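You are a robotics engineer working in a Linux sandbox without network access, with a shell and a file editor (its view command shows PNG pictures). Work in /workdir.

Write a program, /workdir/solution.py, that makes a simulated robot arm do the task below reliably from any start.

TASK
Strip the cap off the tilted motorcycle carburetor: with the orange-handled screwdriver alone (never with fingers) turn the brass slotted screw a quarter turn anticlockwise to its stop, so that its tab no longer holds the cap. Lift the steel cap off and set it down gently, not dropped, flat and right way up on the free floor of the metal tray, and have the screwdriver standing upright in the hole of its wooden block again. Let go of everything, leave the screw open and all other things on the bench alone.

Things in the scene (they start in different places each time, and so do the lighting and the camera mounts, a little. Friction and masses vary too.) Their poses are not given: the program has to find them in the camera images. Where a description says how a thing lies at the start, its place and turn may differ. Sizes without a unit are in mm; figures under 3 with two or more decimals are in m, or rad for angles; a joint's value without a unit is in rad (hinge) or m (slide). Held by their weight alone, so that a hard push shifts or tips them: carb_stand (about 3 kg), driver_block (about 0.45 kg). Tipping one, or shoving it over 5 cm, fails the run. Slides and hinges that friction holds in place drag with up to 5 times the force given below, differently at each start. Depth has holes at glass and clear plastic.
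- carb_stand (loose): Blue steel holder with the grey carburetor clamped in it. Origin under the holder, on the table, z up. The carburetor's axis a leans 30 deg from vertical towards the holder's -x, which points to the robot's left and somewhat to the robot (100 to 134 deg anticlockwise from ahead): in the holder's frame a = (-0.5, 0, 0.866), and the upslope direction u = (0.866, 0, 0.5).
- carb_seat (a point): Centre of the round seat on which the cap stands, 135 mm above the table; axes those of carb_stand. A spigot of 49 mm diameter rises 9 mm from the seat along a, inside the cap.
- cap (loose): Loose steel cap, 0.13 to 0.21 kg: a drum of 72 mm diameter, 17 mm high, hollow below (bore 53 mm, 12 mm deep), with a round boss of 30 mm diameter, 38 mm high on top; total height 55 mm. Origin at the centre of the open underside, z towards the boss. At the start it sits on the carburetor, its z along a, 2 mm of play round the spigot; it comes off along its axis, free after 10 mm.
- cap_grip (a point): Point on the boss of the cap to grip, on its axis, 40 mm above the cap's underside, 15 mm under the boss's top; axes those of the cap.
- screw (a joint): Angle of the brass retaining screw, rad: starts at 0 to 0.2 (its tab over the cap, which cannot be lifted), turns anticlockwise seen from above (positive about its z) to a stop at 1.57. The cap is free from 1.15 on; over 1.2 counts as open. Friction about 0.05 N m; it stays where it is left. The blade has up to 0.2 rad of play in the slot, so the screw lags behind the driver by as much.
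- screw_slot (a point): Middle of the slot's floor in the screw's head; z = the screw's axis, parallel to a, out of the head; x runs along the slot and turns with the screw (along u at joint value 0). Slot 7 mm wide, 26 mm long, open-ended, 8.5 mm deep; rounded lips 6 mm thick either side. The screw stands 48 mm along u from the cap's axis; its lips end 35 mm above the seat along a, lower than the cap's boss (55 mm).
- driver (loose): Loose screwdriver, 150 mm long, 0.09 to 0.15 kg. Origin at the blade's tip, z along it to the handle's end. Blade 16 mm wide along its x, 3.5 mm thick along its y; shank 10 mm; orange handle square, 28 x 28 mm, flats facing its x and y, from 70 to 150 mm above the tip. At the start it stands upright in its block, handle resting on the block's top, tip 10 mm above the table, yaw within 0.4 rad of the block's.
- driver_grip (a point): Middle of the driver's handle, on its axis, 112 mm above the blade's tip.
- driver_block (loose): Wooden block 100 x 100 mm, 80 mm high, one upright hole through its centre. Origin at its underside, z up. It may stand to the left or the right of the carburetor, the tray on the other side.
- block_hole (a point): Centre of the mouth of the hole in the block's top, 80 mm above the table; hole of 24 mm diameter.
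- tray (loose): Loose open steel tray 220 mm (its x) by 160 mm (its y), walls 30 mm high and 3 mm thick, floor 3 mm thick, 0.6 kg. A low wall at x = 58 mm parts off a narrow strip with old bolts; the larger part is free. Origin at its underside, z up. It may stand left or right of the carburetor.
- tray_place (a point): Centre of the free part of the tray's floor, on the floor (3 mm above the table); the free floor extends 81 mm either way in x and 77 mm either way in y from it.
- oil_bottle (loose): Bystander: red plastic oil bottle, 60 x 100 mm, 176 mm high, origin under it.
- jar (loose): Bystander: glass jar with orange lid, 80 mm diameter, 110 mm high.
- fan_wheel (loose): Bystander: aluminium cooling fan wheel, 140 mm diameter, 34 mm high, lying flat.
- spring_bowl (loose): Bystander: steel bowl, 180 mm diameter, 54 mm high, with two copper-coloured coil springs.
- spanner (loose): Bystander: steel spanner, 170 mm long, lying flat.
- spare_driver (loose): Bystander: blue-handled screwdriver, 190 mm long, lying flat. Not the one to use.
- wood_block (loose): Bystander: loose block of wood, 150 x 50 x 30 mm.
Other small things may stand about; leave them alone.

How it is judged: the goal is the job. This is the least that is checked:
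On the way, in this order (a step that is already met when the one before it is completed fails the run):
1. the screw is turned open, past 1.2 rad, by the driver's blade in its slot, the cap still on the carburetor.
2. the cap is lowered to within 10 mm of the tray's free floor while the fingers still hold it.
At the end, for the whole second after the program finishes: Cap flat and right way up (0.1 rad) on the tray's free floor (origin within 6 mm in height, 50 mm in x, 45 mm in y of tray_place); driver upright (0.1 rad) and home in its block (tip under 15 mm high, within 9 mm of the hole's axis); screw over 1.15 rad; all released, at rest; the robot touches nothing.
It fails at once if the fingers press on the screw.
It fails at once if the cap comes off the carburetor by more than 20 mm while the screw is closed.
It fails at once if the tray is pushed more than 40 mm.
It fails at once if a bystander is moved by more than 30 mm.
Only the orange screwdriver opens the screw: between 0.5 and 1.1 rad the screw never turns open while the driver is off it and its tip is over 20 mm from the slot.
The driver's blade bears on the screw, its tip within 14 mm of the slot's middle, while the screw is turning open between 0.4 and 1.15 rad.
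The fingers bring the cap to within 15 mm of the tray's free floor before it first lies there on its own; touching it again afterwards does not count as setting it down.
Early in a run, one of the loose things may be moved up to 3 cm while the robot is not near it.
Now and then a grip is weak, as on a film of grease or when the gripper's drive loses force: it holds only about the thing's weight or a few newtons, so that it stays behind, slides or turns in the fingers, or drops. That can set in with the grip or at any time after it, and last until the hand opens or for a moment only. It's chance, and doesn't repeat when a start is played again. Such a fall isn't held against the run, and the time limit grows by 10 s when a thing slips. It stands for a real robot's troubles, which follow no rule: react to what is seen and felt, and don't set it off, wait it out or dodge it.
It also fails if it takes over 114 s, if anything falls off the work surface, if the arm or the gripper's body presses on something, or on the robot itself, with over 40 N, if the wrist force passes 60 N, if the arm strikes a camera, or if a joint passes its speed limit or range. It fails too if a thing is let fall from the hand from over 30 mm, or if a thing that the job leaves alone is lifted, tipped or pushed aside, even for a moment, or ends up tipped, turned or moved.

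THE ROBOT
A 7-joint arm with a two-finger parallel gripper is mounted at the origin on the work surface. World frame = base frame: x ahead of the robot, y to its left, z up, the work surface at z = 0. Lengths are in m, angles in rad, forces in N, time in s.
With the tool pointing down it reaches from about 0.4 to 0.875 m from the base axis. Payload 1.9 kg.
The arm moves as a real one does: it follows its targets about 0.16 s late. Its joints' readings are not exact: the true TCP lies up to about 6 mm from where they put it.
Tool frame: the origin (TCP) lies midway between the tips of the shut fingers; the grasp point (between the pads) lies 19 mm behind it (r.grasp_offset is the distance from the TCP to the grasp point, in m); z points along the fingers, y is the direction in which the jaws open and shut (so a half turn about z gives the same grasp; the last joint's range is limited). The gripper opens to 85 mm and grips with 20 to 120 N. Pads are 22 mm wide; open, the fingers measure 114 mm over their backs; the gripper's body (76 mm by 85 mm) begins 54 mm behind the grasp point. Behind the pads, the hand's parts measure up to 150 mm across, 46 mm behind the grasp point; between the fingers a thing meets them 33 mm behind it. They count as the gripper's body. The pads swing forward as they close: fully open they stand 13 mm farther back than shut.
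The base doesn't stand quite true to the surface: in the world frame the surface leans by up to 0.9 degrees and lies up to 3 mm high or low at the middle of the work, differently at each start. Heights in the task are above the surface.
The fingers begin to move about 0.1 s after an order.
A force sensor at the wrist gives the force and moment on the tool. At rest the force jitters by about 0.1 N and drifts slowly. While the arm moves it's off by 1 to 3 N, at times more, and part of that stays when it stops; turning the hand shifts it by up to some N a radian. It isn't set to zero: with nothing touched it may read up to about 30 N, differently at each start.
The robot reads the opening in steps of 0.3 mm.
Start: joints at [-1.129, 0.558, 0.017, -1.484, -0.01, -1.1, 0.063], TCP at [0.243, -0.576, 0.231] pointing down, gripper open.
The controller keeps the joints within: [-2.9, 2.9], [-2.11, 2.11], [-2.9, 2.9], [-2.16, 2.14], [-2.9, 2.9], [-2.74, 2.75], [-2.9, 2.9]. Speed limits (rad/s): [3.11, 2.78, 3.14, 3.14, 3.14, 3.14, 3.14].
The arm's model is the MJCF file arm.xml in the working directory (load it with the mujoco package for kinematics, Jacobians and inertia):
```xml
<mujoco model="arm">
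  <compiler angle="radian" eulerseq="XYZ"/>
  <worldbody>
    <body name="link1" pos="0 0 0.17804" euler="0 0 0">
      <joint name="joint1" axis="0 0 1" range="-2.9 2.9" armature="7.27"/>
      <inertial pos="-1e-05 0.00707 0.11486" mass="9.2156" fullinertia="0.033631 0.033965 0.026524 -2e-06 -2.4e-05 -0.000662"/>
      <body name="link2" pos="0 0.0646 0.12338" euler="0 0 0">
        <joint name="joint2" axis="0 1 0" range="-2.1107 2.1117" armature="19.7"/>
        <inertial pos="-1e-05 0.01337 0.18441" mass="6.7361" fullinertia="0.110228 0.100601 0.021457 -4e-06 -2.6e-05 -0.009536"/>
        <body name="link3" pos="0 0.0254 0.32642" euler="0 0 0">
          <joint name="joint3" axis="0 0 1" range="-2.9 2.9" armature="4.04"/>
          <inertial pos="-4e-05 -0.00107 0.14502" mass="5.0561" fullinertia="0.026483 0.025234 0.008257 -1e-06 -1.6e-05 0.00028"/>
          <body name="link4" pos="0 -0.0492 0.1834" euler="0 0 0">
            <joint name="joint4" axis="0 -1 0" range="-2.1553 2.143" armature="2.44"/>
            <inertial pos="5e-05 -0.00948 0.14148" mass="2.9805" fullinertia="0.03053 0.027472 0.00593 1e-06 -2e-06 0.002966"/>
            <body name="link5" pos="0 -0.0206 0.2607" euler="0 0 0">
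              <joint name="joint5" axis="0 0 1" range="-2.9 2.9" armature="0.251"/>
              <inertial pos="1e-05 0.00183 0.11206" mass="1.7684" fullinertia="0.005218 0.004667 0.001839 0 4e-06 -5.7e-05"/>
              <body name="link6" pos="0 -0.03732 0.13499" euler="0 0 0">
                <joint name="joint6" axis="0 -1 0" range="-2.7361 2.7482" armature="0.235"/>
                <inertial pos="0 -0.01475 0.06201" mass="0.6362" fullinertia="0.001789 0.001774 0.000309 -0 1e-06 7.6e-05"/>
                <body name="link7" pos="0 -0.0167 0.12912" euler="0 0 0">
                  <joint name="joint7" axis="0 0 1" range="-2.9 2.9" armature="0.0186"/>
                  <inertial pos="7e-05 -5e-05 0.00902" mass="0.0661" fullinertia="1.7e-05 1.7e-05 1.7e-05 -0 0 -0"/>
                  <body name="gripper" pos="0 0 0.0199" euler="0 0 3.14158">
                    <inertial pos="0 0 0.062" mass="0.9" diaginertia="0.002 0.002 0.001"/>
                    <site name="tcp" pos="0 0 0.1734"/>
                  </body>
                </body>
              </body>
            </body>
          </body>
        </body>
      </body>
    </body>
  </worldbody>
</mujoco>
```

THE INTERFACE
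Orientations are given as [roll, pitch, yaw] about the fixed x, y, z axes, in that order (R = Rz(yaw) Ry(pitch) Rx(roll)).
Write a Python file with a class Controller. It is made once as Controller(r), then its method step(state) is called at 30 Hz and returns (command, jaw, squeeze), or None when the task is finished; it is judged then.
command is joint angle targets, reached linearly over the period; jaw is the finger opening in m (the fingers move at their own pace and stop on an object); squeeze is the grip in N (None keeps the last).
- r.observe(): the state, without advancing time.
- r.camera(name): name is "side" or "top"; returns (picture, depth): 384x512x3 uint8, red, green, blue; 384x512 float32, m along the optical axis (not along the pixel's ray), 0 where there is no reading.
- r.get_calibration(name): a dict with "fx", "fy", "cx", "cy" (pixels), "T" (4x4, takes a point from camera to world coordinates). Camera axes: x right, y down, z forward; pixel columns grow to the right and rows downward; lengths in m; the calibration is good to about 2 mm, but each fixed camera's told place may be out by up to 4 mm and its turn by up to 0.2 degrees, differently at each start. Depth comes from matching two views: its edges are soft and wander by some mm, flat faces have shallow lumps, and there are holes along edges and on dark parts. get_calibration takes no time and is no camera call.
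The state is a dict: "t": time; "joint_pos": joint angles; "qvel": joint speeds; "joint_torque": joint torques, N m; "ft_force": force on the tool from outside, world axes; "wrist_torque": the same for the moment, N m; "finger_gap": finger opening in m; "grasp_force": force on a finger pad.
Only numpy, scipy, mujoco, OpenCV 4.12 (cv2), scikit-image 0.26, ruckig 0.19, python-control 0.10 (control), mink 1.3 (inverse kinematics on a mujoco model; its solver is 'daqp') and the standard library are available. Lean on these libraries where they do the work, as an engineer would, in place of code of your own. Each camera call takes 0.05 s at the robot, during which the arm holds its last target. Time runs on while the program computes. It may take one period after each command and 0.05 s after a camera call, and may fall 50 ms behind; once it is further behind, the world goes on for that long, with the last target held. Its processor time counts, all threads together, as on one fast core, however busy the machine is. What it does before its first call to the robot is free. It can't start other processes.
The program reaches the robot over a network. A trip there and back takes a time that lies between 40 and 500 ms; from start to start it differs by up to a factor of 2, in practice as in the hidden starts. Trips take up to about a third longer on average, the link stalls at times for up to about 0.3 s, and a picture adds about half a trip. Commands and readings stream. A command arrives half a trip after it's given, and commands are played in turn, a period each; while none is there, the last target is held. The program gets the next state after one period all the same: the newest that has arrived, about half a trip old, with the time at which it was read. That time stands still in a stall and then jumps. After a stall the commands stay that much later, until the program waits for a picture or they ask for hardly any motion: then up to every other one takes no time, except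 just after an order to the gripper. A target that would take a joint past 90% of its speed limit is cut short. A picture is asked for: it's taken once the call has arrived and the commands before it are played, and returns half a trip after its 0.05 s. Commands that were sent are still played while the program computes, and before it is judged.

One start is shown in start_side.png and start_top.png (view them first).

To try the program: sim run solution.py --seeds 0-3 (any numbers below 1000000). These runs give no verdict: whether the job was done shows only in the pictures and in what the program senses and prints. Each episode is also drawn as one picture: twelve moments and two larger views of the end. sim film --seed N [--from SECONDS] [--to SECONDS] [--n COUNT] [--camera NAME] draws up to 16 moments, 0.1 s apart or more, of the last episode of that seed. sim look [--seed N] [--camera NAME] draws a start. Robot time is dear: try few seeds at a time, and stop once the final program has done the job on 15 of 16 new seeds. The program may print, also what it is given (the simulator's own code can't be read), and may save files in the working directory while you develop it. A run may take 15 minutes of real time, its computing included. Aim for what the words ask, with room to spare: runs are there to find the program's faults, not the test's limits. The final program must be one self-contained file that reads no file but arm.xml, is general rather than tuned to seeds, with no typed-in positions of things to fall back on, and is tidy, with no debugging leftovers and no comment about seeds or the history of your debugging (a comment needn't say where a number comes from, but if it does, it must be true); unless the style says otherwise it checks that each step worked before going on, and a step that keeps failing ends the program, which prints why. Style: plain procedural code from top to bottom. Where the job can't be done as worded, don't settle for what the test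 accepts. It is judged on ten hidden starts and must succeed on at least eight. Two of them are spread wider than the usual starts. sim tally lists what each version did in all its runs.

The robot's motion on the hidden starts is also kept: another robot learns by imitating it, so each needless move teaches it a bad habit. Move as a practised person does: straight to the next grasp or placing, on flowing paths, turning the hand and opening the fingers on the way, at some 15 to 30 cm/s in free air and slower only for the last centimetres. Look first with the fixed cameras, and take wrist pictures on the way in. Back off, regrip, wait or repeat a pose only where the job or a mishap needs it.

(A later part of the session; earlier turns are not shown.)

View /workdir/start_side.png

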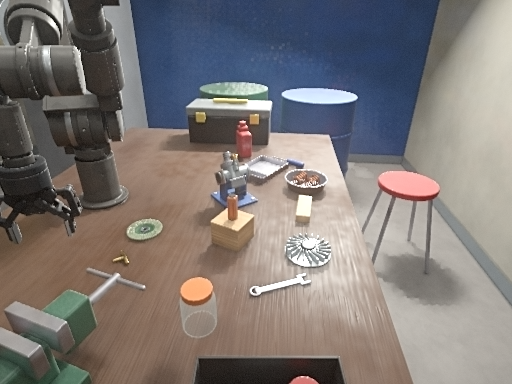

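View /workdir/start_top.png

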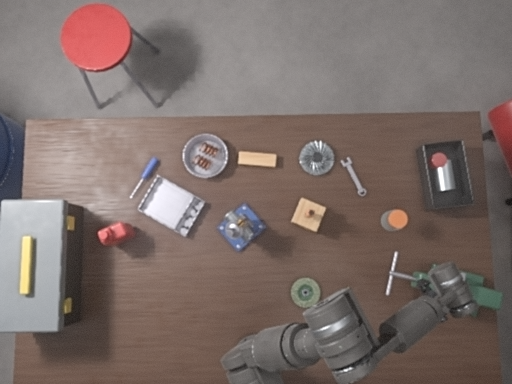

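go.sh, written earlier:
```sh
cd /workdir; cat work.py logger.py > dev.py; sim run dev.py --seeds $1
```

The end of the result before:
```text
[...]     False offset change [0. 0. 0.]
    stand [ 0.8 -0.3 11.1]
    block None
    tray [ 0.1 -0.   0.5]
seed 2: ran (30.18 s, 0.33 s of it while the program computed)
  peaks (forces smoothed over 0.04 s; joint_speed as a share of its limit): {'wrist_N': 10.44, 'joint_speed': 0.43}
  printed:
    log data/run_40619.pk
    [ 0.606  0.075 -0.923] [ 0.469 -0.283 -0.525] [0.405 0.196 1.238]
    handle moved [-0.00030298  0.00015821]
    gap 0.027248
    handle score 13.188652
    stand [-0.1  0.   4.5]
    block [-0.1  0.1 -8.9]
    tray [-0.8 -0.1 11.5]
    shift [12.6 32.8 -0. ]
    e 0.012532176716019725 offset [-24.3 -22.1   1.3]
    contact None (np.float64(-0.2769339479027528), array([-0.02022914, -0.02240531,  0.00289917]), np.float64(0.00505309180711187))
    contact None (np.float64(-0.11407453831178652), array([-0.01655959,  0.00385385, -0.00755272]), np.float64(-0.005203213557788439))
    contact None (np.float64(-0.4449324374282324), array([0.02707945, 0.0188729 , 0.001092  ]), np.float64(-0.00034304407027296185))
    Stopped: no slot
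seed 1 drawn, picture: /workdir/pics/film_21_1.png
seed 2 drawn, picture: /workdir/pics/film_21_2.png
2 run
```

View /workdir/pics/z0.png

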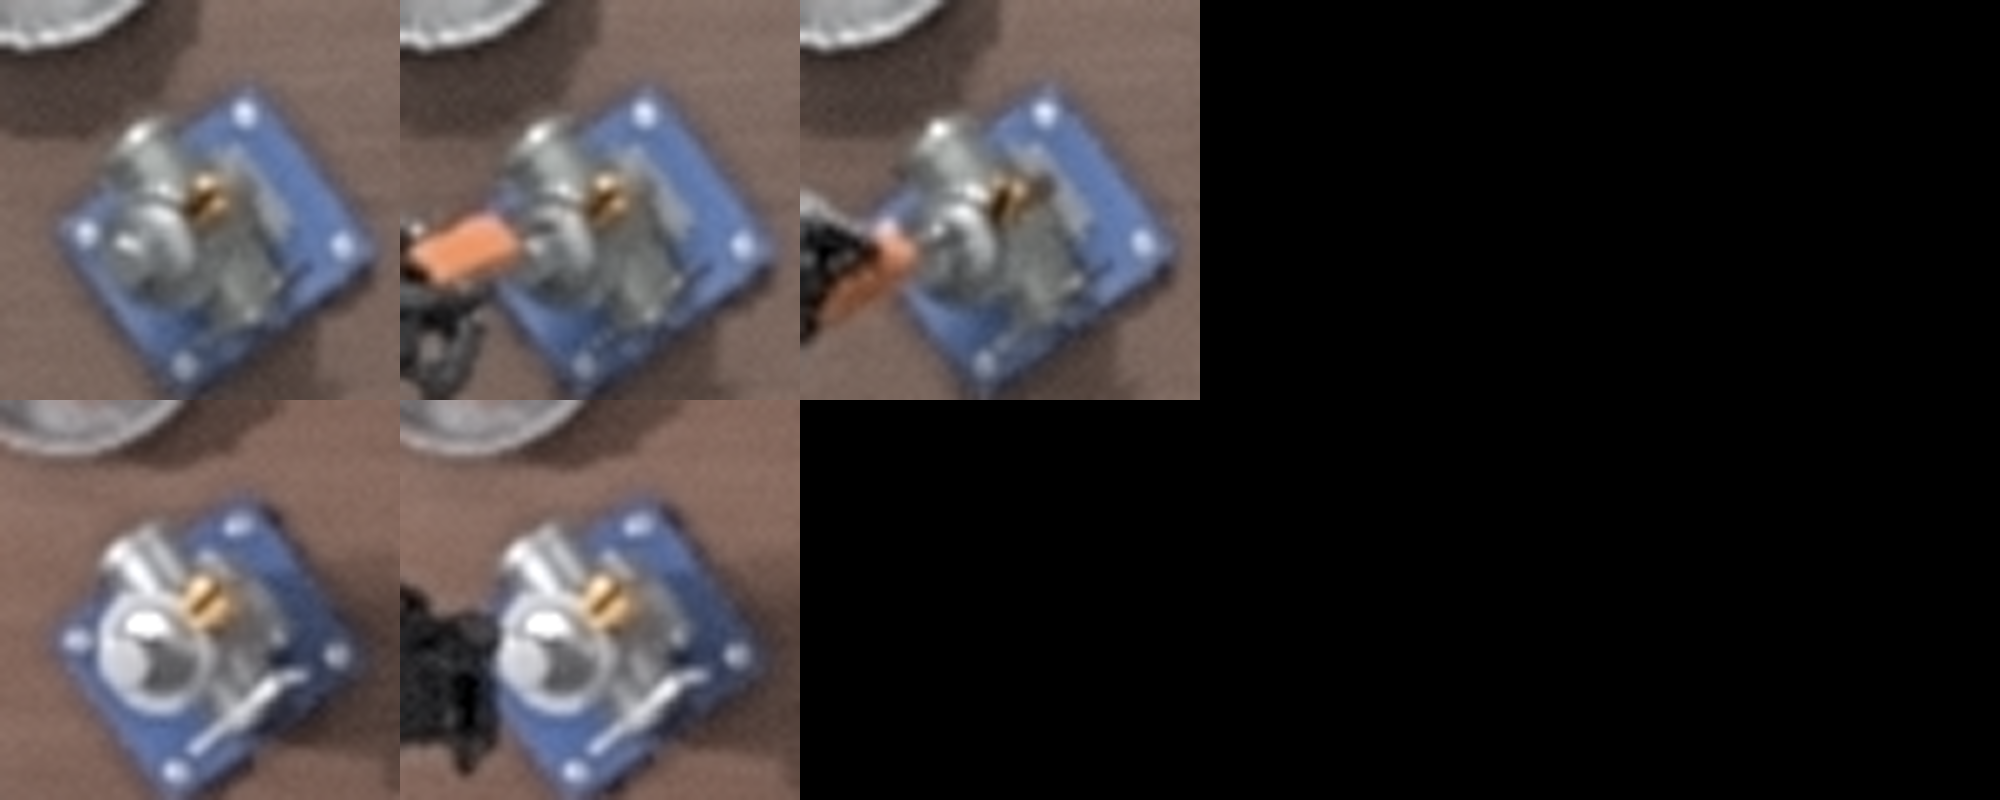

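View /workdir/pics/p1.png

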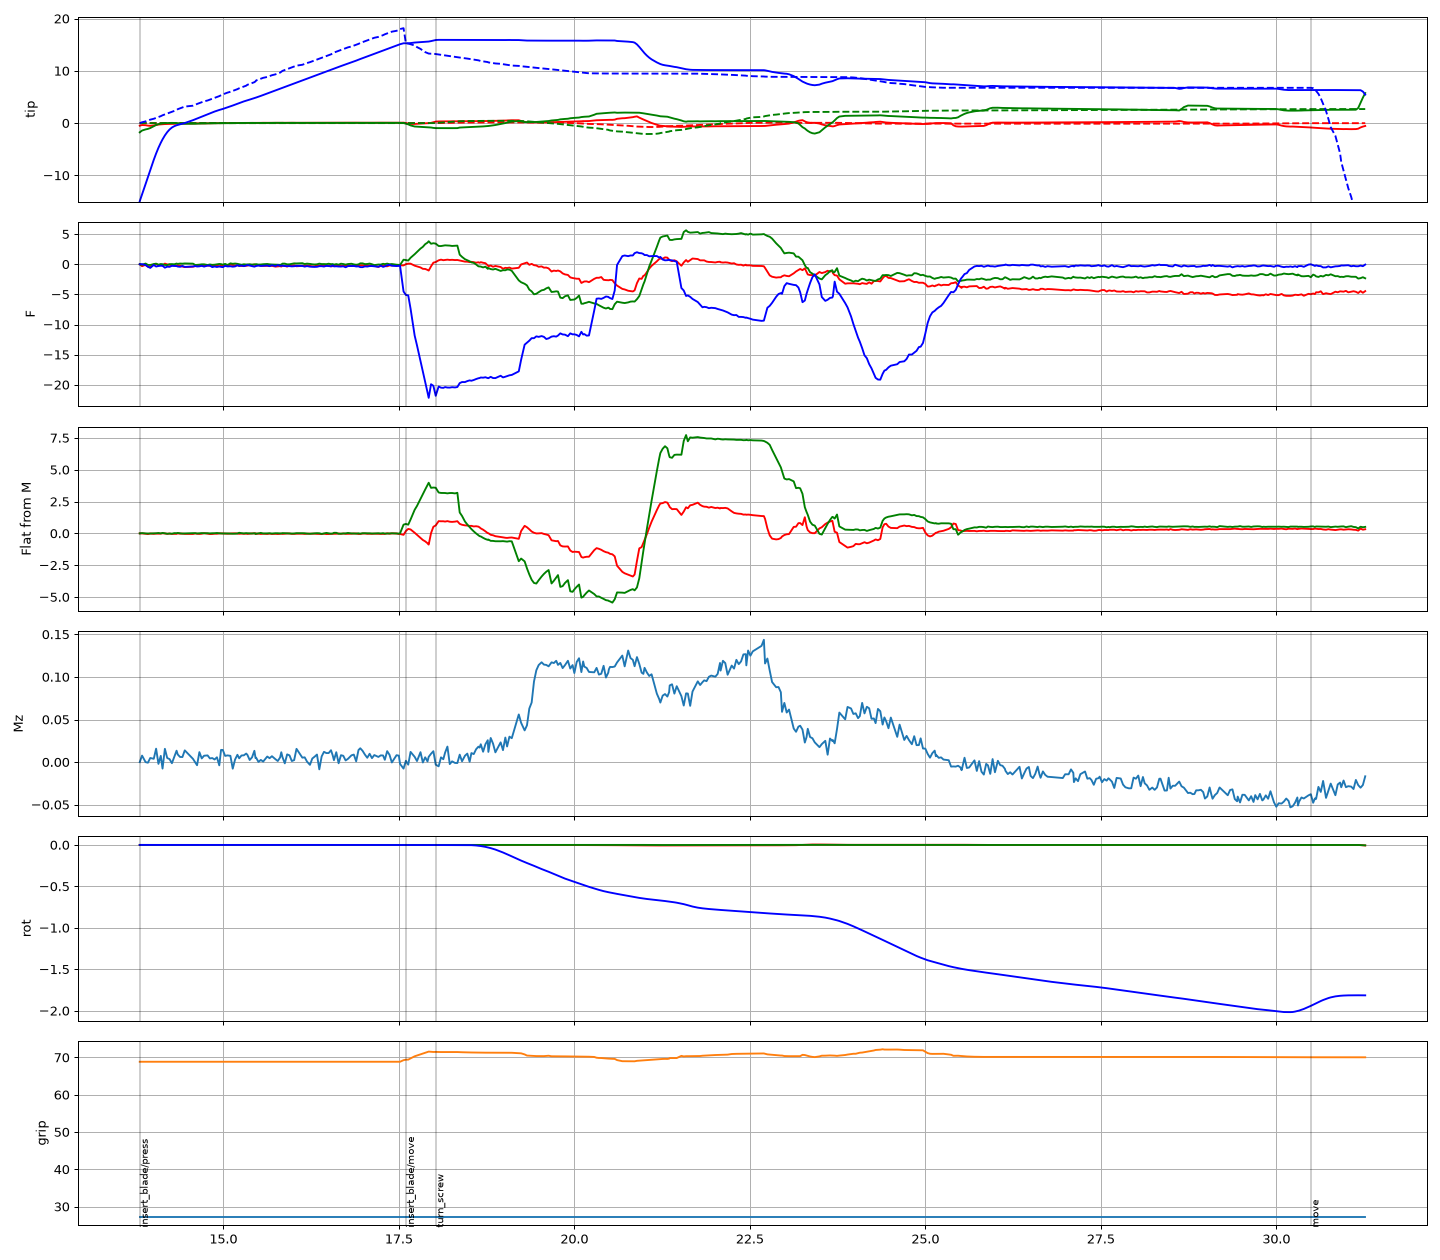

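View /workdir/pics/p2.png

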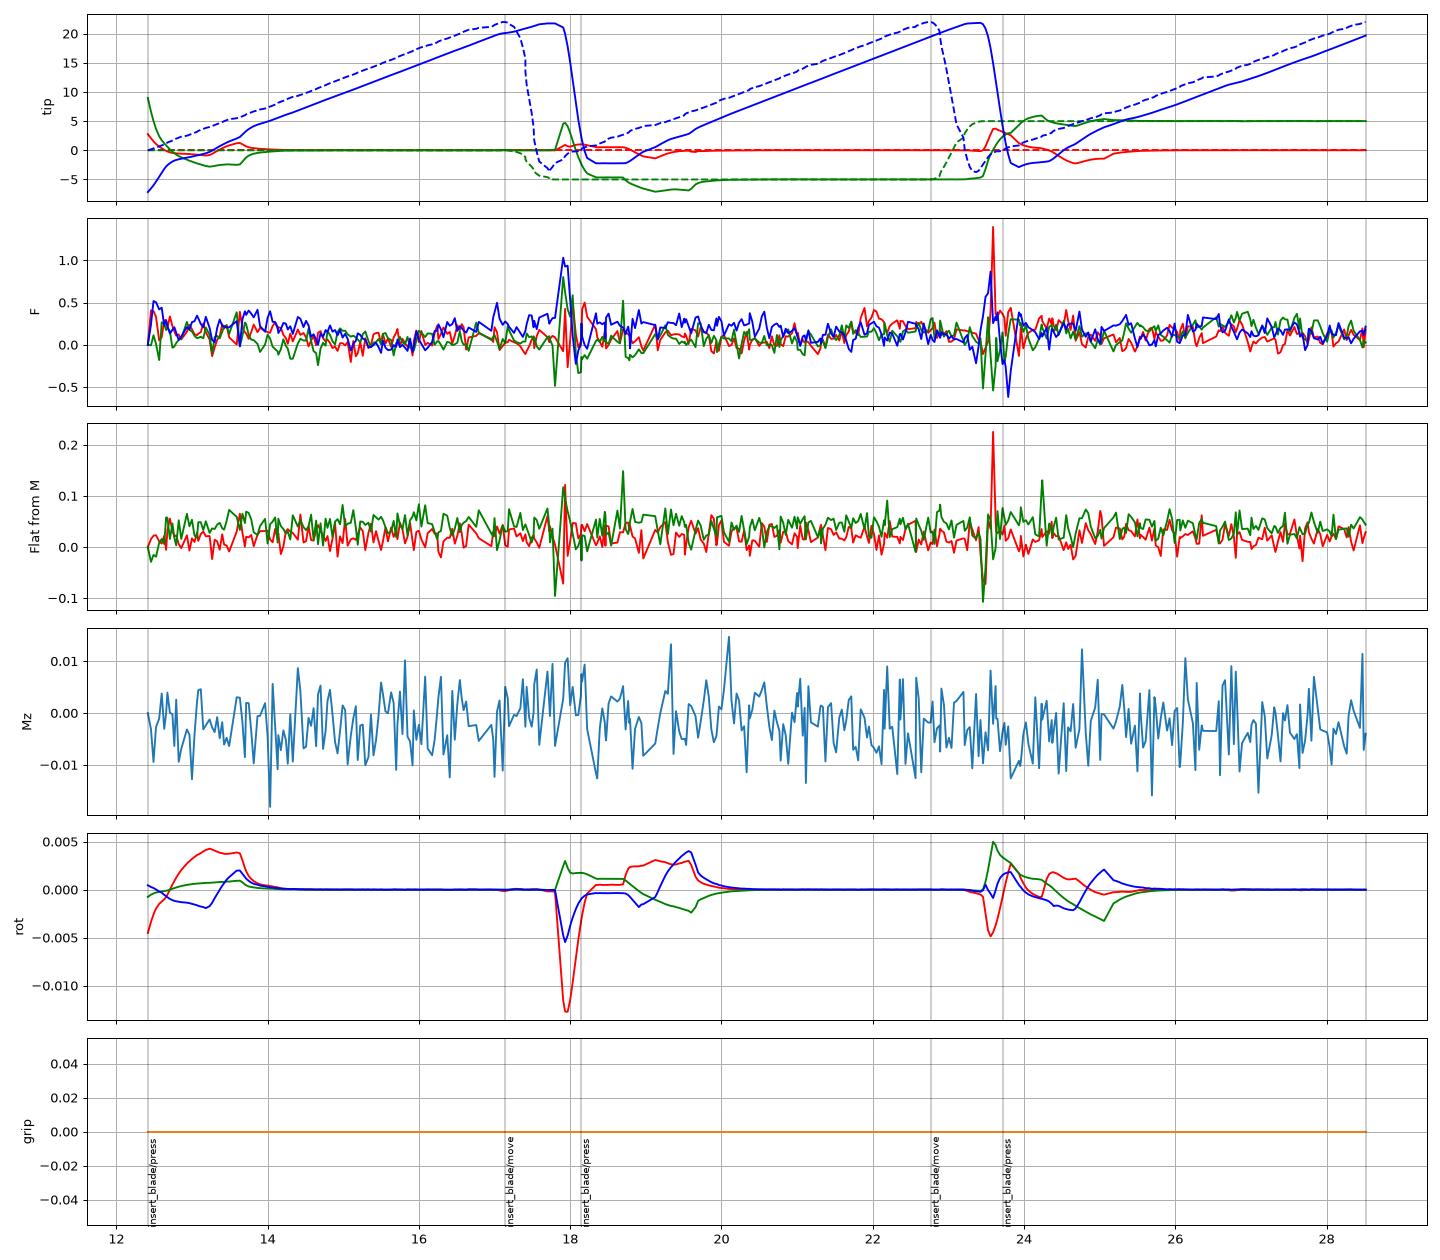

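```bash
cd /workdir; python plot.py 40619 4 11 pics/p1.png; sim film --seed 2 --from 6 --to 10.5 --n 12
```

View /workdir/pics/p1.png

View /workdir/pics/film_21_2.png

```text
picture: /workdir/pics/part_1_2.png
```

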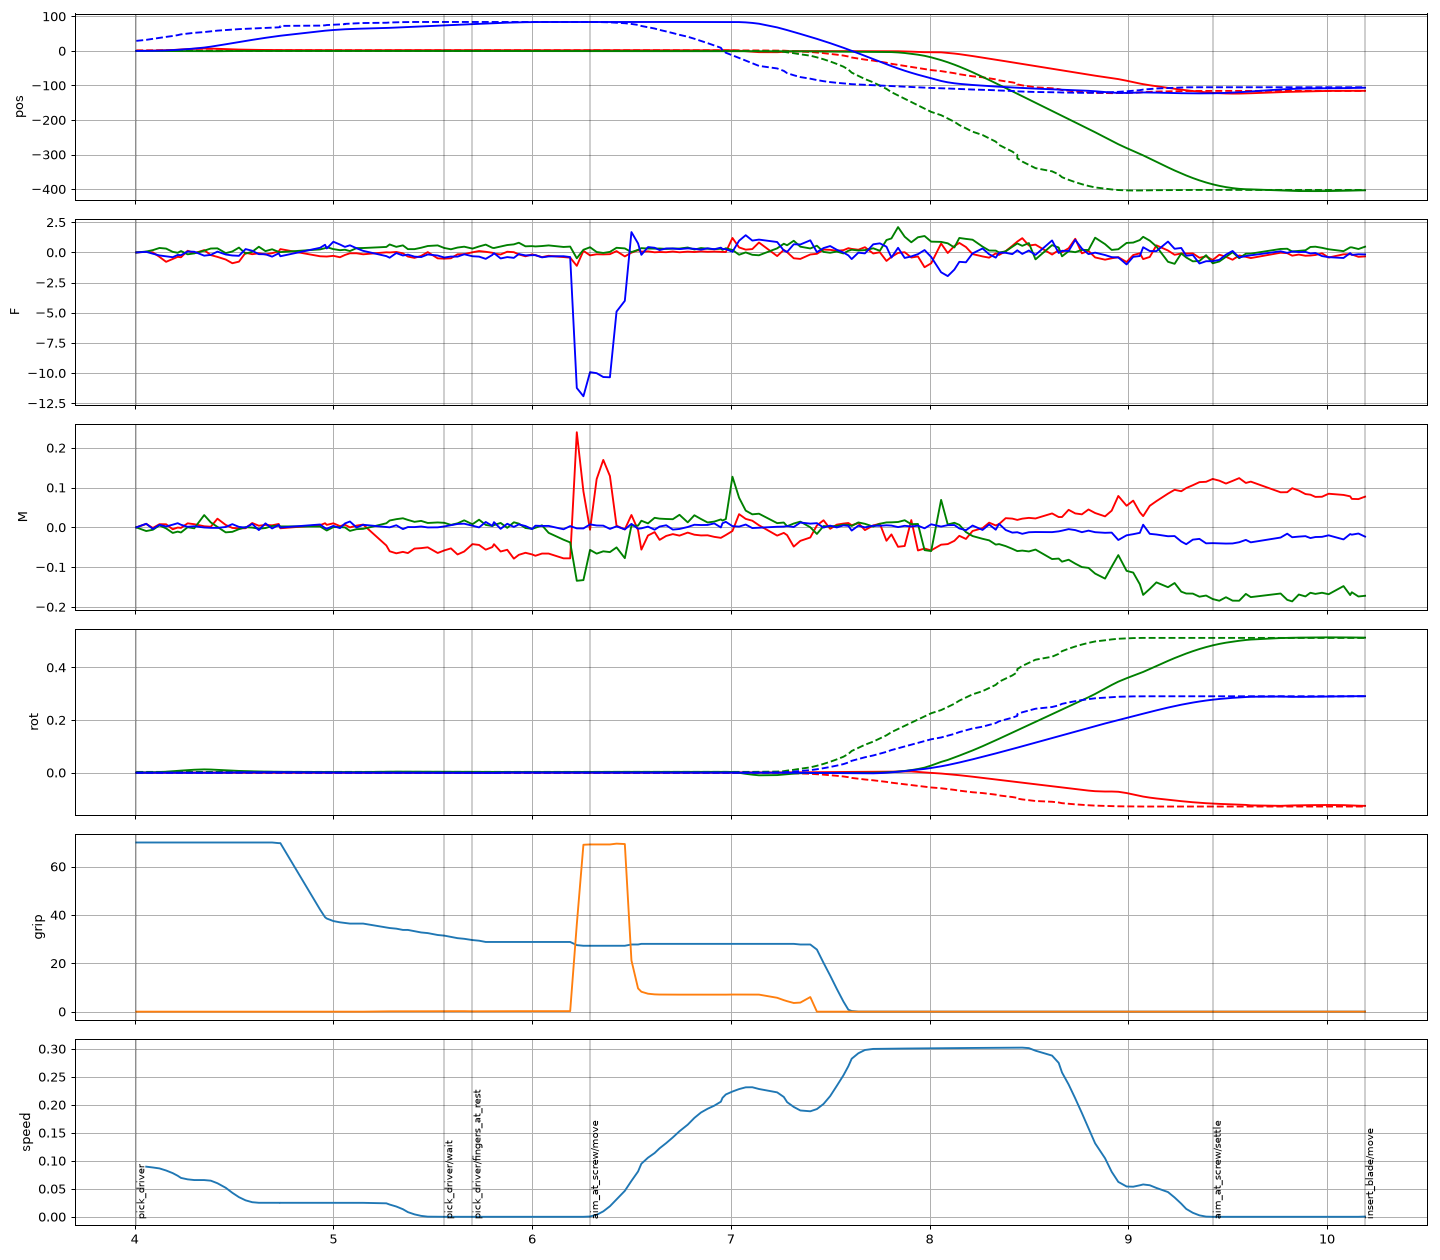

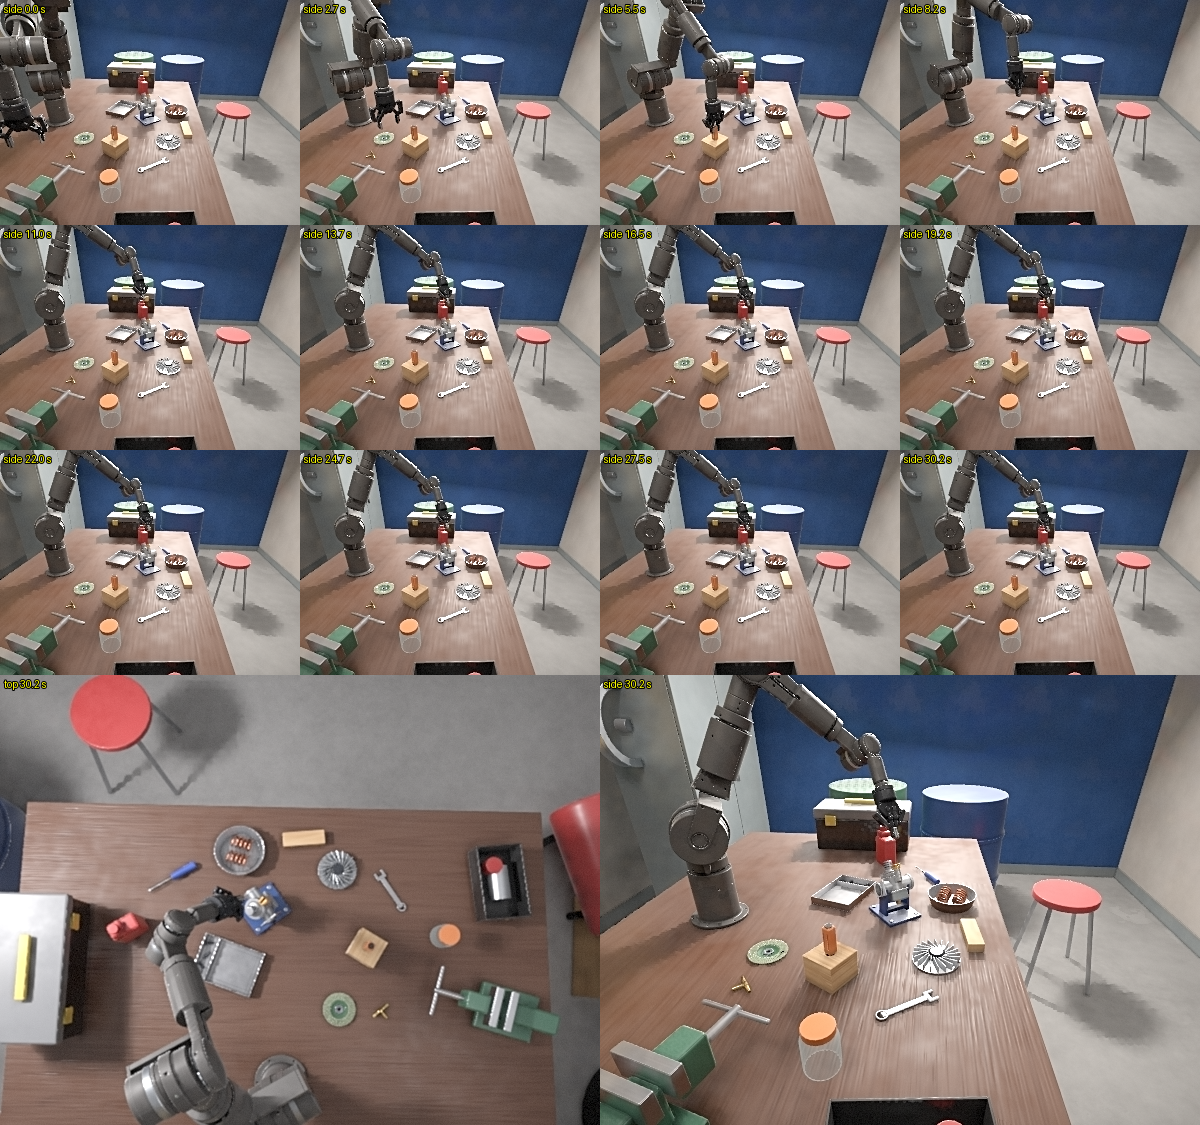

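```bash
cd /workdir; python - <<'E'
s=open('work.py').read()
s=s.replace('''class Stop(Exception):
    """A step kept failing; the message says why."""
''','''class Mishap(Exception):
    """A step went wrong and may be tried again."""


class Stop(Exception):
    """The job cannot go on; the message says why."""
''')
s=s.replace("SENSOR_TO_TCP = 0.193\n","SENSOR_TO_TCP = 0.193\nHANDLE_END_BIAS = 0.013  # from above, blur and chamfer shorten the handle as if it lay this much farther off\n")
s=s.replace("GIVE = 0.00035  # m/s of sideways yielding per N","GIVE = 0.0003  # m/s of sideways yielding per N\nTRIES = 4")
s=s.replace("FAST, NEAR, CREEP = 0.28, 0.10, 0.005","FAST, NEAR, CREEP = 0.27, 0.10, 0.006")
s=s.replace("    scene.handle_seen = standing_handle(side, scene.block[:2])\n","    scene.first_side, scene.handle_seen = side, standing_handle(side, scene.block[:2])\n")
s=s.replace("    end = tip + axis * HANDLE_START + facing * half_depth\n","    end = tip + axis * HANDLE_START + facing * (half_depth - HANDLE_END_BIAS)\n")
s=s.replace("steps = np.arange(-0.03, 0.0301, 0.001)","steps = np.arange(-0.025, 0.0251, 0.001)")
s=s.replace('''def carb_frame():''','''def driver_in_hand(side, point, rot):
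    """The driver's tip (x, z from `point`) and swivel between the pads, from its shank and handle."""
    xs, zs = np.arange(-0.13, 0.1301, 0.002), np.arange(-0.14, 0.0801, 0.002)
    plane = point + xs[:, None, None] * rot[:, 0] + zs[None, :, None] * rot[:, 2]
    change = abs(side.rgb - scene.first_side.rgb).mean(-1)
    changed = np.clip(sample(side, change, plane) / 35, 0, 1)
    orange = np.clip(sample(side, orangeness(side), plane) / 60, 0, 1)
    dx, dz = np.mgrid[-40:41, -40:41] * 0.002
    best, found = -np.inf, None
    for swivel in np.radians(np.arange(-60, 60.1, 1.5)):
        along, off = dx * np.sin(swivel) + dz * np.cos(swivel), dx * np.cos(swivel) - dz * np.sin(swivel)
        score = 0
        for image, start, end, half in ((changed, 0.004, HANDLE_START, 0.004), (orange, -0.026, 0.0, 0.012)):
            inner = np.clip((half - abs(off)) / 0.002 + 0.5, 0, 1) * ((along > start) & (along < end))
            outer = (abs(off) < half + 0.012) & (along > start) & (along < end + 0.010)
            outer &= (abs(off) > half + 0.004) | (along > end + 0.002)
            score += cv2.filter2D(image, -1, inner / inner.sum() - outer / outer.sum())
        # The handle's lower end must lie on a line through the pads.
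        px, pz = xs[:, None], zs[None, :] + DRIVER_GRIP
        gripped = abs(px * np.cos(swivel) - pz * np.sin(swivel)) < 0.03
        score[~gripped | (abs(px * np.sin(swivel) + pz * np.cos(swivel) - 0.06) > 0.045)] = -np.inf
        i, j = np.unravel_index(score.argmax(), score.shape)
        if score[i, j] > best:
            best = score[i, j]
            found = np.array([xs[i] + HANDLE_START * np.sin(swivel), 0, zs[j] + HANDLE_START * np.cos(swivel)]), swivel
    print('in hand', round(best, 2), np.round(found[0] * 1000, 1), np.round(np.degrees(found[1]), 1))  #DBG
    return found if best > 0.4 else None


def carb_frame():''')
a=s.index("def command(point"); b=s.index("def aimed")
s=s[:a]+'''def command(point, rot):
    """Aim the working point (bot.tool, in the tool frame) at `point`."""
    bot.last_pos, bot.last_rot = bot.pos, bot.rot
    bot.pos, bot.rot = point - rot @ bot.tool, rot
    bot.q = solve_ik(bot.pos, rot, 3, bot.limits)


'''+s[b:]
a=s.index("def move(*legs)"); b=s.index("class Controller")
s=s[:a]+'''def move(*legs, unless=lambda: False):
    """Follow the legs; if `unless` comes true, brake and give False."""
    for point, rot in route(*legs):
        if unless():
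            shift, twist = bot.pos - bot.last_pos, Rotation.from_matrix(bot.rot @ bot.last_rot.T).as_rotvec()
            for share in np.linspace(0.85, 0, 7):
                rot = turn(twist, share) @ bot.rot
                command(bot.pos + share * shift + rot @ bot.tool, rot)
                yield
            return False
        command(point, rot)
        yield
    return True


def wait(seconds):
    for _ in range(round(seconds / DT)):
        yield


def settle(within=0.003):
    """Let the arm catch up with its target."""
    for _ in range(30):
        if np.linalg.norm(reached() - aimed()) < within:
            return
        yield


def tare():
    bot.zero = bot.state["ft_force"].copy(), bot.state["wrist_torque"].copy()


def force():
    return bot.state["ft_force"] - bot.zero[0]


def twisting():
    """The torque that opposes an anticlockwise turn of the tool."""
    return (bot.state["wrist_torque"] - bot.zero[1]) @ bot.rot[:, 2]


def side_force():
    """Force across the tool at the working point, from the moment, which drifts far less than the force."""
    return np.cross(bot.state["wrist_torque"] - bot.zero[1], bot.rot[:, 2]) / (SENSOR_TO_TCP + bot.tool[2])


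def give_way(slack):
    """One period's step that eases a side force of over `slack` N.

    Joint friction holds the arm for a while, so the target is kept from running far ahead of it.
    """
    size = np.linalg.norm(side_force())
    direction = side_force() / max(size, 1e-6)
    if (aimed() - reached()) @ direction > 0.0025:
        return np.zeros(3)
    return direction * np.clip(size - slack, 0, 12) * GIVE * DT


def press(direction, distance, limit=4.0, yielding=False):
    """Creep on until the tool bears on something; gives the point of contact, or None."""
    start = aimed()
    while (aimed() - start) @ direction < distance:
        if -force() @ direction > limit + yielding * np.linalg.norm(side_force()):
            contact = reached()
            command(aimed() + direction * ((contact - aimed()) @ direction), bot.rot)
            return contact
        if bot.fresh:
            command(aimed() + direction * CREEP * DT + yielding * give_way(0.5), bot.rot)
        yield
    return None


# ---------------------------------------------------------------- fingers

def grip(width):
    """Shut the fingers; true once they bear on something of this width."""
    bot.jaw, bot.squeeze = 0.0, FIRM
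    for _ in range(45):
        yield
        if bot.state["grasp_force"] > 0.7 * FIRM:
            break
    bot.gripping, bot.slipped = True, False
    print('gap', bot.state['finger_gap'])  #DBG
    return holds(width) and not weak()


def release(opening):
    bot.jaw, bot.gripping = opening, False
    for _ in range(45):
        yield
        if bot.state["finger_gap"] > min(opening - 0.002, 0.04):
            return
    raise Stop("the fingers do not open")


def holds(width):
    return abs(bot.state["finger_gap"] - width) < 0.003


def empty():
    return bot.state["finger_gap"] < 0.015


def weak():
    return bot.state["grasp_force"] < 0.7 * LIGHT or bot.state["grasp_force"] < 0.5 * bot.squeeze


# ---------------------------------------------------------------- the driver

def home_point():
    """Where the arm must put the driver's tip for it to stand in its block."""
    return on_table(scene.block[:2], TIP_AT_HOME) - across(scene.offset, scene.up)


def pick_driver():
    bot.tool = np.array([0.0, 0.0, DRIVER_GRIP - bot.r.grasp_offset])
    up, home = scene.up, home_point()
    rot = nearest_grasp(home, up, heading(scene.block[2]))
    bot.jaw, bot.squeeze = 0.07, LIGHT
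    if np.linalg.norm(across(aimed() - home, up)) > 0.02:
        yield from move((home + 0.085 * up, rot, FAST))
        seen = standing_handle(look("side"), scene.block[:2])
        if seen is None:
            raise Stop("the driver is not standing in its block")
        print('handle moved', np.round((seen - scene.handle_seen) * 1000, 1))  #DBG
        if np.linalg.norm(seen - scene.handle_seen) > 0.006:
            scene.block[:2] += seen - scene.handle_seen
            scene.handle_seen, home = seen, home_point()
    # The pads close while they slide down the handle, which turns it square to them.
    for point, rot in route((home + 0.045 * up, rot, NEAR), (home + 0.025 * up, rot, NEAR), (home, rot, 0.025)):
        command(point, rot)
        bot.jaw = np.interp((point - home) @ up, [0.003, 0.022, 0.036], [HANDLE_WIDTH + 0.0007, 0.038, 0.07])
        yield
    scene.pick = SimpleNamespace(pos=bot.pos, rot=rot, block=scene.block.copy(), offset=scene.offset)
    yield from wait(0.1)
    if not (yield from grip(HANDLE_WIDTH)):
        raise Mishap("no firm, square grip on the driver")


def slot_pose():
    """The slot's floor as the camera has it, the screw's axis and the slot's direction."""
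    seat, axis, upslope = carb_frame()
    return seat + SCREW_FROM_CAP * upslope + SLOT_FLOOR * axis, axis, turn(axis, scene.screw) @ upslope


def carry_to_screw():
    """Bring the blade over the screw and measure the driver against the carburetor."""
    slot, axis, along = slot_pose()
    rot = nearest_grasp(slot, axis, along, spare=1.9)
    over = slot + 0.036 * axis
    lifted = aimed() + scene.up * ((over - aimed()) @ scene.up - 0.03)
    yield from move((aimed() + 0.05 * scene.up, bot.rot, 0.15), (lifted, bot.rot, FAST),
                    (over + 0.02 * axis, rot, FAST), (over, rot, NEAR), unless=lambda: bot.slipped)
    yield from settle()
    if bot.slipped:
        raise Mishap("the grip on the driver gave way")
    top = look("top")
    pos, rot = tool_pose(bot.r.observe()["joint_pos"])
    shift = handle_shift(top, pos + rot @ bot.tool, rot)
    follow_things(top)
    if shift is None or np.linalg.norm(shift) > 0.022:
        bot.slipped = True
        raise Mishap("the driver does not sit in the hand as it should")
    print('shift', np.round(shift @ rot * 1000, 1))  #DBG
    # The shift is the camera's offset plus the off-centre grip that this same offset caused.
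    picked = scene.pick.rot[:, 0]
    effect = rot.T @ (np.eye(3) - np.outer(rot[:, 0], picked))
    unknown = (shift - scene.pick.offset) @ rot
    change = np.linalg.lstsq(np.vstack([effect[:2, :2], 0.3 * np.eye(2)]), np.r_[unknown[:2], 0, 0], rcond=None)[0]
    bot.tool[0] = -change @ picked[:2]
    scene.offset = shift - bot.tool[0] * rot[:, 0]
    print('e', round(bot.tool[0] * 1000, 1), 'offset', np.round(scene.offset * 1000, 1))  #DBG


def insert_blade():
    """Lower the blade to the slot's floor. If it lands on a lip, try either side of that."""
    slot, axis, along = slot_pose()
    slot = slot - scene.offset
    rot = hand_rot(axis, along * np.sign(along @ bot.rot[:, 0]))
    lips = 0.010
    for aside in (0.0, -0.0055, 0.0055):
        goal = slot + aside * rot[:, 1]
        if aside:
            yield from move((aimed() + axis * ((slot - aimed()) @ axis + 0.015), rot, 0.03))
        yield from move((goal + 0.018 * axis, rot, NEAR), (goal + 0.012 * axis, rot, 0.03))
        tare()
        contact = yield from press(-axis, 0.022, yielding=True)
        print('contact', None if contact is None else np.round((contact - slot) @ rot * 1000, 1), np.round(side_force() @ rot, 1))  #DBG
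        if empty():
            raise Mishap("the driver has fallen")
        if contact is None:
            continue
        height = (contact - slot) @ axis
        if height > lips - 0.004:
            lips = height
        elif not aside:
            return
        else:
            # Beside a lip it is as deep as in the slot, but only the slot has a second wall.
            yield from move((aimed() + 0.003 * axis, rot, 0.02))
            wall = yield from press(np.sign(aside) * rot[:, 1], 0.009, limit=4.5)
            if wall is not None:
                yield from move((wall - np.sign(aside) * 0.0018 * rot[:, 1] + axis * ((contact - wall) @ axis), rot, 0.02))
                return
    raise Mishap("the blade does not find the slot")


def turn_screw():
    """Turn until the stop is felt, letting the slot guide the blade."""
    axis, start = -bot.rot[:, 2], bot.rot
    expected = SCREW_STOP + BLADE_PLAY - scene.screw
    angle, rate, torques = 0.0, 0.0, [0.0] * 20
    while angle < expected + 0.22:
        rise = twisting() - np.median(torques[-20:-5])
        if angle > expected - 0.15 and rise > 0.1 or twisting() > 0.7:
            break
        if bot.fresh:
            ease = np.clip(2.0 - np.linalg.norm(side_force()) / 6, 0.3, 1)
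            rate = min(rate + 1.0 * DT, np.clip(2.0 * (expected - 0.05 - angle), 0.14, 0.55 * ease))
            angle += rate * DT
            command(aimed() + give_way(1.5), turn(axis, rate * DT) @ bot.rot)
            torques.append(twisting())
        yield
    turned = Rotation.from_matrix(tool_pose(bot.state["joint_pos"])[1] @ start.T).as_rotvec() @ axis
    loaded, centre = twisting(), reached()
    # Ease the blade off the slot's walls; the torque falls only if it was still driving the screw.
    yield from move((aimed(), turn(axis, turned - 0.14) @ start, NEAR))
    for _ in range(20):
        if loaded - twisting() > 0.04:
            break
        yield
    print('turn', round(angle, 2), round(turned, 2), 'rise', round(rise, 2), round(loaded, 2), round(twisting(), 2))  #DBG
    if loaded - twisting() <= 0.04 or turned < expected - 0.25 or not holds(HANDLE_WIDTH):
        raise Mishap("the screw did not follow the blade to its stop")
    scene.screw, scene.screw_touched = SCREW_STOP, centre


def return_driver():
    """Put the driver back in its block, however it now sits in the hand."""
    up, rot = scene.up, scene.pick.rot
    home = scene.pick.pos + rot @ bot.tool
    if np.linalg.norm(across(aimed() - home, up)) > 0.01 or (aimed() - home) @ up > 0.06:
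        home, rot = yield from enter_hole()
    elif bot.slipped:
        yield from settle()
    if empty():
        return
    doubt = 0.02 if bot.slipped and not weak() else 0.005
    if (aimed() - home) @ up > doubt:
        yield from move((home + doubt * up, rot, 0.04 if bot.slipped else NEAR))
    contact = yield from press(-up, doubt + 0.012)
    print('home', None if contact is None else np.round((contact - home) * 1000, 1))  #DBG
    yield from release(0.06)


def enter_hole():
    """Carry the driver over the block and start the blade in the hole. Gives the pose at home."""
    up, rot, axis = scene.up, scene.pick.rot, -bot.rot[:, 2]
    hover = home_point() + (0.13 if bot.slipped else 0.105) * up
    legs = []
    if np.linalg.norm(aimed() - slot_pose()[0]) < 0.05:
        clear = aimed() + 0.05 * axis
        legs = [(aimed() + 0.012 * axis, bot.rot, 0.03), (clear, bot.rot, 0.15)]
        legs.append((hover + up * ((clear - hover) @ up - 0.03), rot, FAST))
    yield from move(*legs, (hover, rot, FAST), unless=empty)
    yield from settle()
    if empty():
        return hover, rot
    side = look("side")
    follow_things(look("top"))
    # Along the blade the hole is where the driver came out; across it, the grip centred the driver.
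    home = home_point()
    moved = np.r_[scene.block[:2] - scene.pick.block[:2], 0.0]
    home += rot[:, 0] * ((scene.pick.pos + moved + rot @ bot.tool - home) @ rot[:, 0])
    print('home vs pick', np.round((home - rot @ bot.tool - scene.pick.pos) @ rot * 1000, 1), np.round((home_point() - home) @ rot * 1000, 1))  #DBG
    sight = unit(across(hover - side.eye, up))
    side_offset = np.r_[scene.handle_seen - scene.pick.block[:2], 0.0] + HANDLE_WIDTH / 2 * sight
    seen = driver_in_hand(side, aimed() + across(scene.offset, up) + across(side_offset, sight), rot)
    if seen is not None and (bot.slipped or abs(seen[0][0]) > 0.008 or abs(seen[0][2]) > 0.014):
        bot.slipped, bot.tool, rot = True, bot.tool + seen[0], turn(rot[:, 1], -seen[1]) @ rot
    doubt = 0.014 if bot.slipped else 0.005
    mouth = home + (BLOCK.height - TIP_AT_HOME) * up
    x, y = unit(across(rot[:, 0], up)), rot[:, 1]
    for step in (0 * x, 0.006 * x, -0.006 * x, 0.008 * y, -0.008 * y, 0.012 * x, -0.012 * x):
        yield from move((mouth + step + (doubt + 0.006) * up, rot, NEAR), (mouth + step + doubt * up, rot, 0.03))
        tare()
        contact = yield from press(-up, 2 * doubt + 0.002, yielding=True)
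        print('hole', None if contact is None else np.round((contact - mouth) * 1000, 1))  #DBG
        if contact is None:
            return home + across(aimed() - home, up), rot
        yield from move((aimed() + 0.006 * up, rot, 0.03))
    raise Stop("the blade does not find the hole in the block")


def open_screw():
    """Fetch the driver, open the screw and put the driver back."""
    for _ in range(TRIES):
        try:
            yield from pick_driver()
            yield from carry_to_screw()
            yield from insert_blade()
            yield from turn_screw()
        except Mishap as mishap:
            print(mishap)
        yield from return_driver()
        if empty():
            yield from release(0.07)
            if standing_handle(look("side"), scene.block[:2]) is None:
                raise Stop("the driver has fallen")
        if scene.screw == SCREW_STOP:
            return
    raise Stop("the screw could not be opened")


# ---------------------------------------------------------------- the cap

def pick_cap():
    """Grip the boss and draw the cap off its spigot."""
    clear = bot.pos - 0.065 * bot.rot[:, 2]
    bot.tool = np.array([0.0, 0.0, CAP_GRIP - bot.r.grasp_offset])
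    seat, axis, upslope = carb_frame()
    seat = seat - scene.offset
    rot = nearest_grasp(seat, axis, upslope)
    if np.linalg.norm(across(aimed() - seat, axis)) > 0.02:
        over = seat + 0.075 * axis
        lifted = np.r_[clear[:2], max(clear[2] - bot.tool[2], over[2])]
        legs = [(lifted, bot.rot, 0.2), (over + 0.015 * axis, rot, FAST), (seat + 0.02 * axis, rot, 0.15)]
    else:
        legs = []
    yield from move(*legs, (seat, rot, 0.06))
    yield from settle()
    tare()
    if not (yield from grip(BOSS_WIDTH)):
        raise Mishap("no firm grip on the cap")
    print('cap force', np.round(force() @ rot, 1))  #DBG
    while (reached() - seat) @ axis < 0.008:
        if bot.slipped or force() @ axis < -9:
            yield from move((aimed() + axis * ((seat - aimed()) @ axis), rot, 0.02))
            raise Mishap("the grip on the cap gave way" if bot.slipped else "the cap does not come off")
        if bot.fresh:
            command(aimed() + axis * 0.012 * DT + give_way(1.0), rot)
        yield


def place_cap():
    up, axis = scene.up, -bot.rot[:, 2]
    place = on_table(placed(scene.tray, [TRAY_PLACE_X, 0.0]), TRAY_FLOOR) - across(scene.offset, up)
    level = hand_rot(up, bot.rot[:, 0])
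    clear = aimed() + 0.035 * axis
    over = place + up * ((clear - place) @ up - 0.02)
    # The cap passes above the screw, which stands higher than the seat.
    rise = 0.035 * up * max(0.0, unit(across(over - clear, up)) @ heading(scene.stand[2]))
    yield from move((clear + rise, bot.rot, 0.15), (over + rise, level, FAST), (place + 0.011 * up, level, 0.2),
                    unless=lambda: bot.slipped)
    if bot.slipped and not empty():
        yield from move((place + up * max((aimed() - place) @ up, 0.045), level, 0.15), (place + 0.04 * up, level, 0.15), unless=empty)
    yield from settle()
    if empty():
        raise Stop("the cap has fallen")
    tare()
    contact = yield from press(-up, 0.055 if bot.slipped else 0.022, limit=3.0)
    print('tray', None if contact is None else np.round((contact - place) * 1000, 1), bot.state['finger_gap'])  #DBG
    yield from release(0.06)
    yield from move((aimed() + 0.08 * up, level, 0.2))


def move_cap():
    for _ in range(TRIES):
        try:
            yield from pick_cap()
            yield from place_cap()
            return
        except Mishap as mishap:
            print(mishap)
            yield from release(0.06)
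    raise Stop("the cap could not be moved")


# ---------------------------------------------------------------- the job

def job():
    scene.offset, scene.screw = np.zeros(3), SCREW_START
    if not any(survey() for _ in range(TRIES)):
        raise Stop("the holder, the block, the driver or the tray is not to be seen")
    print(np.round(scene.stand, 3), np.round(scene.block, 3), np.round(scene.tray, 3))  #DBG
    yield from open_screw()
    old = scene.offset  #DBG
    scene.offset = slot_pose()[0] - scene.screw_touched
    print('offset change', np.round((scene.offset - old) * 1000, 1))  #DBG
    yield from move_cap()
    look("top"); look("side")  #DBG


'''+s[b:]
s=s.replace("    return True\n\n\ndef follow_things","    return scene.handle_seen is not None\n\n\ndef follow_things")
s=s.replace("        bot.jaw, bot.squeeze = 0.085, LIGHT\n","        bot.jaw, bot.squeeze = 0.085, LIGHT\n        bot.gripping = bot.slipped = False\n        tare()\n")
s=s.replace("""state["t"], state
""","""state["t"], state
        if bot.gripping and weak() and not bot.slipped: print('WEAK', state['t'], state['grasp_force'])  #DBG
        bot.slipped |= bot.gripping and weak()
""")
open('work.py','w').write(s)
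E
sh go.sh 1-4
```

```text
seed 1: ran (63.43 s, 0.61 s of it while the program computed)
  peaks (forces smoothed over 0.04 s; joint_speed as a share of its limit): {'wrist_N': 37.1, 'joint_speed': 0.53}
  printed:
    log data/run_22257.pk
    [ 0.557  0.104 -0.948] [ 0.507  0.351 -0.168] [ 0.569 -0.235  1.899]
    handle moved [0.7 1.4]
    gap 0.027248
    handle score 32.450703
    stand [-0.2  0.   6.3]
    block None
    tray [-0.  -0.2  3.4]
    shift [-1.9 -4.  -0. ]
    e -2.4 offset [3.3 2.3 0. ]
    contact [ 0.1 -0.   3. ] [-0.3  0.7 -0. ]
    turn 1.89 1.81 rise 0.03 0.12 0.06
    stand [ 1.2 -0.9  7.6]
    block [-2.3  0.9 -1.1]
    tray [ 0.  -0.2  1.4]
    home vs pick [-0.   2.8 -0. ] [-0.4  0.  -0. ]
    in hand 0.84 [12.8  0.   8.8] 10.5
    hole [  0.2  -0.2 -11.7]
    hole None
    home [-0.3  0.5 -6.9]
    offset change [-1.5  4.9  1.8]
    gap 0.028296
    cap force [  2.4  -0.4 -15.2]
    tray [ 0.  -0.1  1.4] 0.028296
seed 2: ran (67.43 s, 0.6 s of it while the program computed)
  peaks (forces smoothed over 0.04 s; joint_speed as a share of its limit): {'wrist_N': 26.36, 'joint_speed': 0.41}
  printed:
    log data/run_40619.pk
    [ 0.606  0.075 -0.923] [ 0.469 -0.283 -0.525] [0.405 0.196 1.238]
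    handle moved [-0.2 -0.2]
    gap 0.027248
    handle score 17.71531
    stand [-0.3 -0.   5. ]
    block [-2.4  1.7 -9.3]
    tray [-0.6 -0.2  9.9]
    shift [ 5.4 -5.9  0. ]
    e 4.1 offset [5.1 3.1 0.4]
    contact [ 0.1  0.  -2.6] [-0.2  0.6 -0. ]
    turn 1.89 1.83 rise 0.03 0.1 -0.04
    stand [  0.2 -11.1  89.7]
    block None
    tray [ 0.1 -0.  -1.5]
    home vs pick [0.  5.3 0. ] [-7. -0. -0.]
    in hand 0.75 [-24.3   0.    4.1] -13.5
    hole [ 0.7  0.5 -6.5]
    hole [ 5.4 -3.2 -6.5]
    hole [-5.3  2.5 -6.5]
    hole [-3.7 -6.8 -6.6]
    hole [ 4.1  6.8 -6.4]
    hole [10.3 -6.3 -6.5]
    hole [-10.    6.1  -7.5]
    Stopped: the blade does not find the hole in the block
seed 3: ran (58.31 s, 0.59 s of it while the program computed)
  peaks (forces smoothed over 0.04 s; joint_speed as a share of its limit): {'wrist_N': 35.89, 'joint_speed': 0.78}
  printed:
    log data/run_46842.pk
    [ 0.6   -0.112 -1.032] [ 0.407 -0.213 -0.02 ] [ 0.468  0.369 -1.015]
    handle moved [-0.7 -0.9]
    gap 0.027248
    handle score 26.34934
    stand [ 0.   0.9 -9.7]
    block [-4.9 -1.5 -8.8]
    tray [ 0.  -0.1  1.4]
    shift [ 5.6 -2.6 -0. ]
    e -5.7 offset [ 8.  -6.3  5.6]
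    contact [  0.5   0.1 -11.4] [-0.2  0.5  0. ]
    contact [ 2.1 -7.6 -2.5] [-0.7  6.6  0. ]
    turn 1.89 1.82 rise 0.06 0.15 0.11
    stand [ 1.8 -1.4 -2.3]
    block None
    tray [-0.  -0.   0.4]
    home vs pick [-4.9 -4.5  0. ] [-2.5  0.  -0. ]
    in hand 0.69 [-10.3   0.   -9.9] -13.5
    hole [-0.6  0.2  5.4]
    hole [ 6.  -0.2  6.9]
    hole None
    home [-0.5 -0.2 20.6]
    offset change [-8.4 -3.8 -4.6]
    gap 0.028296
    cap force [ -7.3  -1.4 -12.9]
    tray [-0.2  0.2  2.1] 0.028034000000000003
seed 4: stopped at 36.18 s: the force at the wrist passed 60 N (36.18 s, 0.6 s of it while the program computed)
  peaks (forces smoothed over 0.04 s; joint_speed as a share of its limit): {'wrist_N': 60.01, 'joint_speed': 0.45}
  printed:
    log data/run_62448.pk
    [ 0.602  0.064 -1.548] [0.456 0.412 0.503] [ 0.469 -0.232 -2.883]
    handle moved [-0.8  7. ]
    gap 0.027248
    handle score 16.310377
    stand [-0.2 -0.4 -1.2]
    block None
    tray [0.2 0.1 0.7]
    shift [-7.  -9.9  0. ]
    e -8.1 offset [10.   0.2 -0.1]
    contact [ 0.4  0.8 -1.1] [0.5 7.1 0. ]
    turn 1.89 1.82 rise 0.01 0.22 0.22
    the screw did not follow the blade to its stop
    stand [ 0.5 -1.2  0.8]
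    block [-2.9 -9.2 -3.6]
    tray [0.3 0.1 2.4]
    home vs pick [-7.   2.1  0. ] [-0.8  0.   0. ]
    in hand 0.49 [ 8.  0. 38.] 0.0
    hole None
    home [ 0.7  1.1 31.1]
seed 1 drawn, picture: /workdir/pics/film_25_1.png
seed 2 drawn, picture: /workdir/pics/film_25_2.png
seed 3 drawn, picture: /workdir/pics/film_25_3.png
seed 4 drawn, picture: /workdir/pics/film_25_4.png
4 run
```

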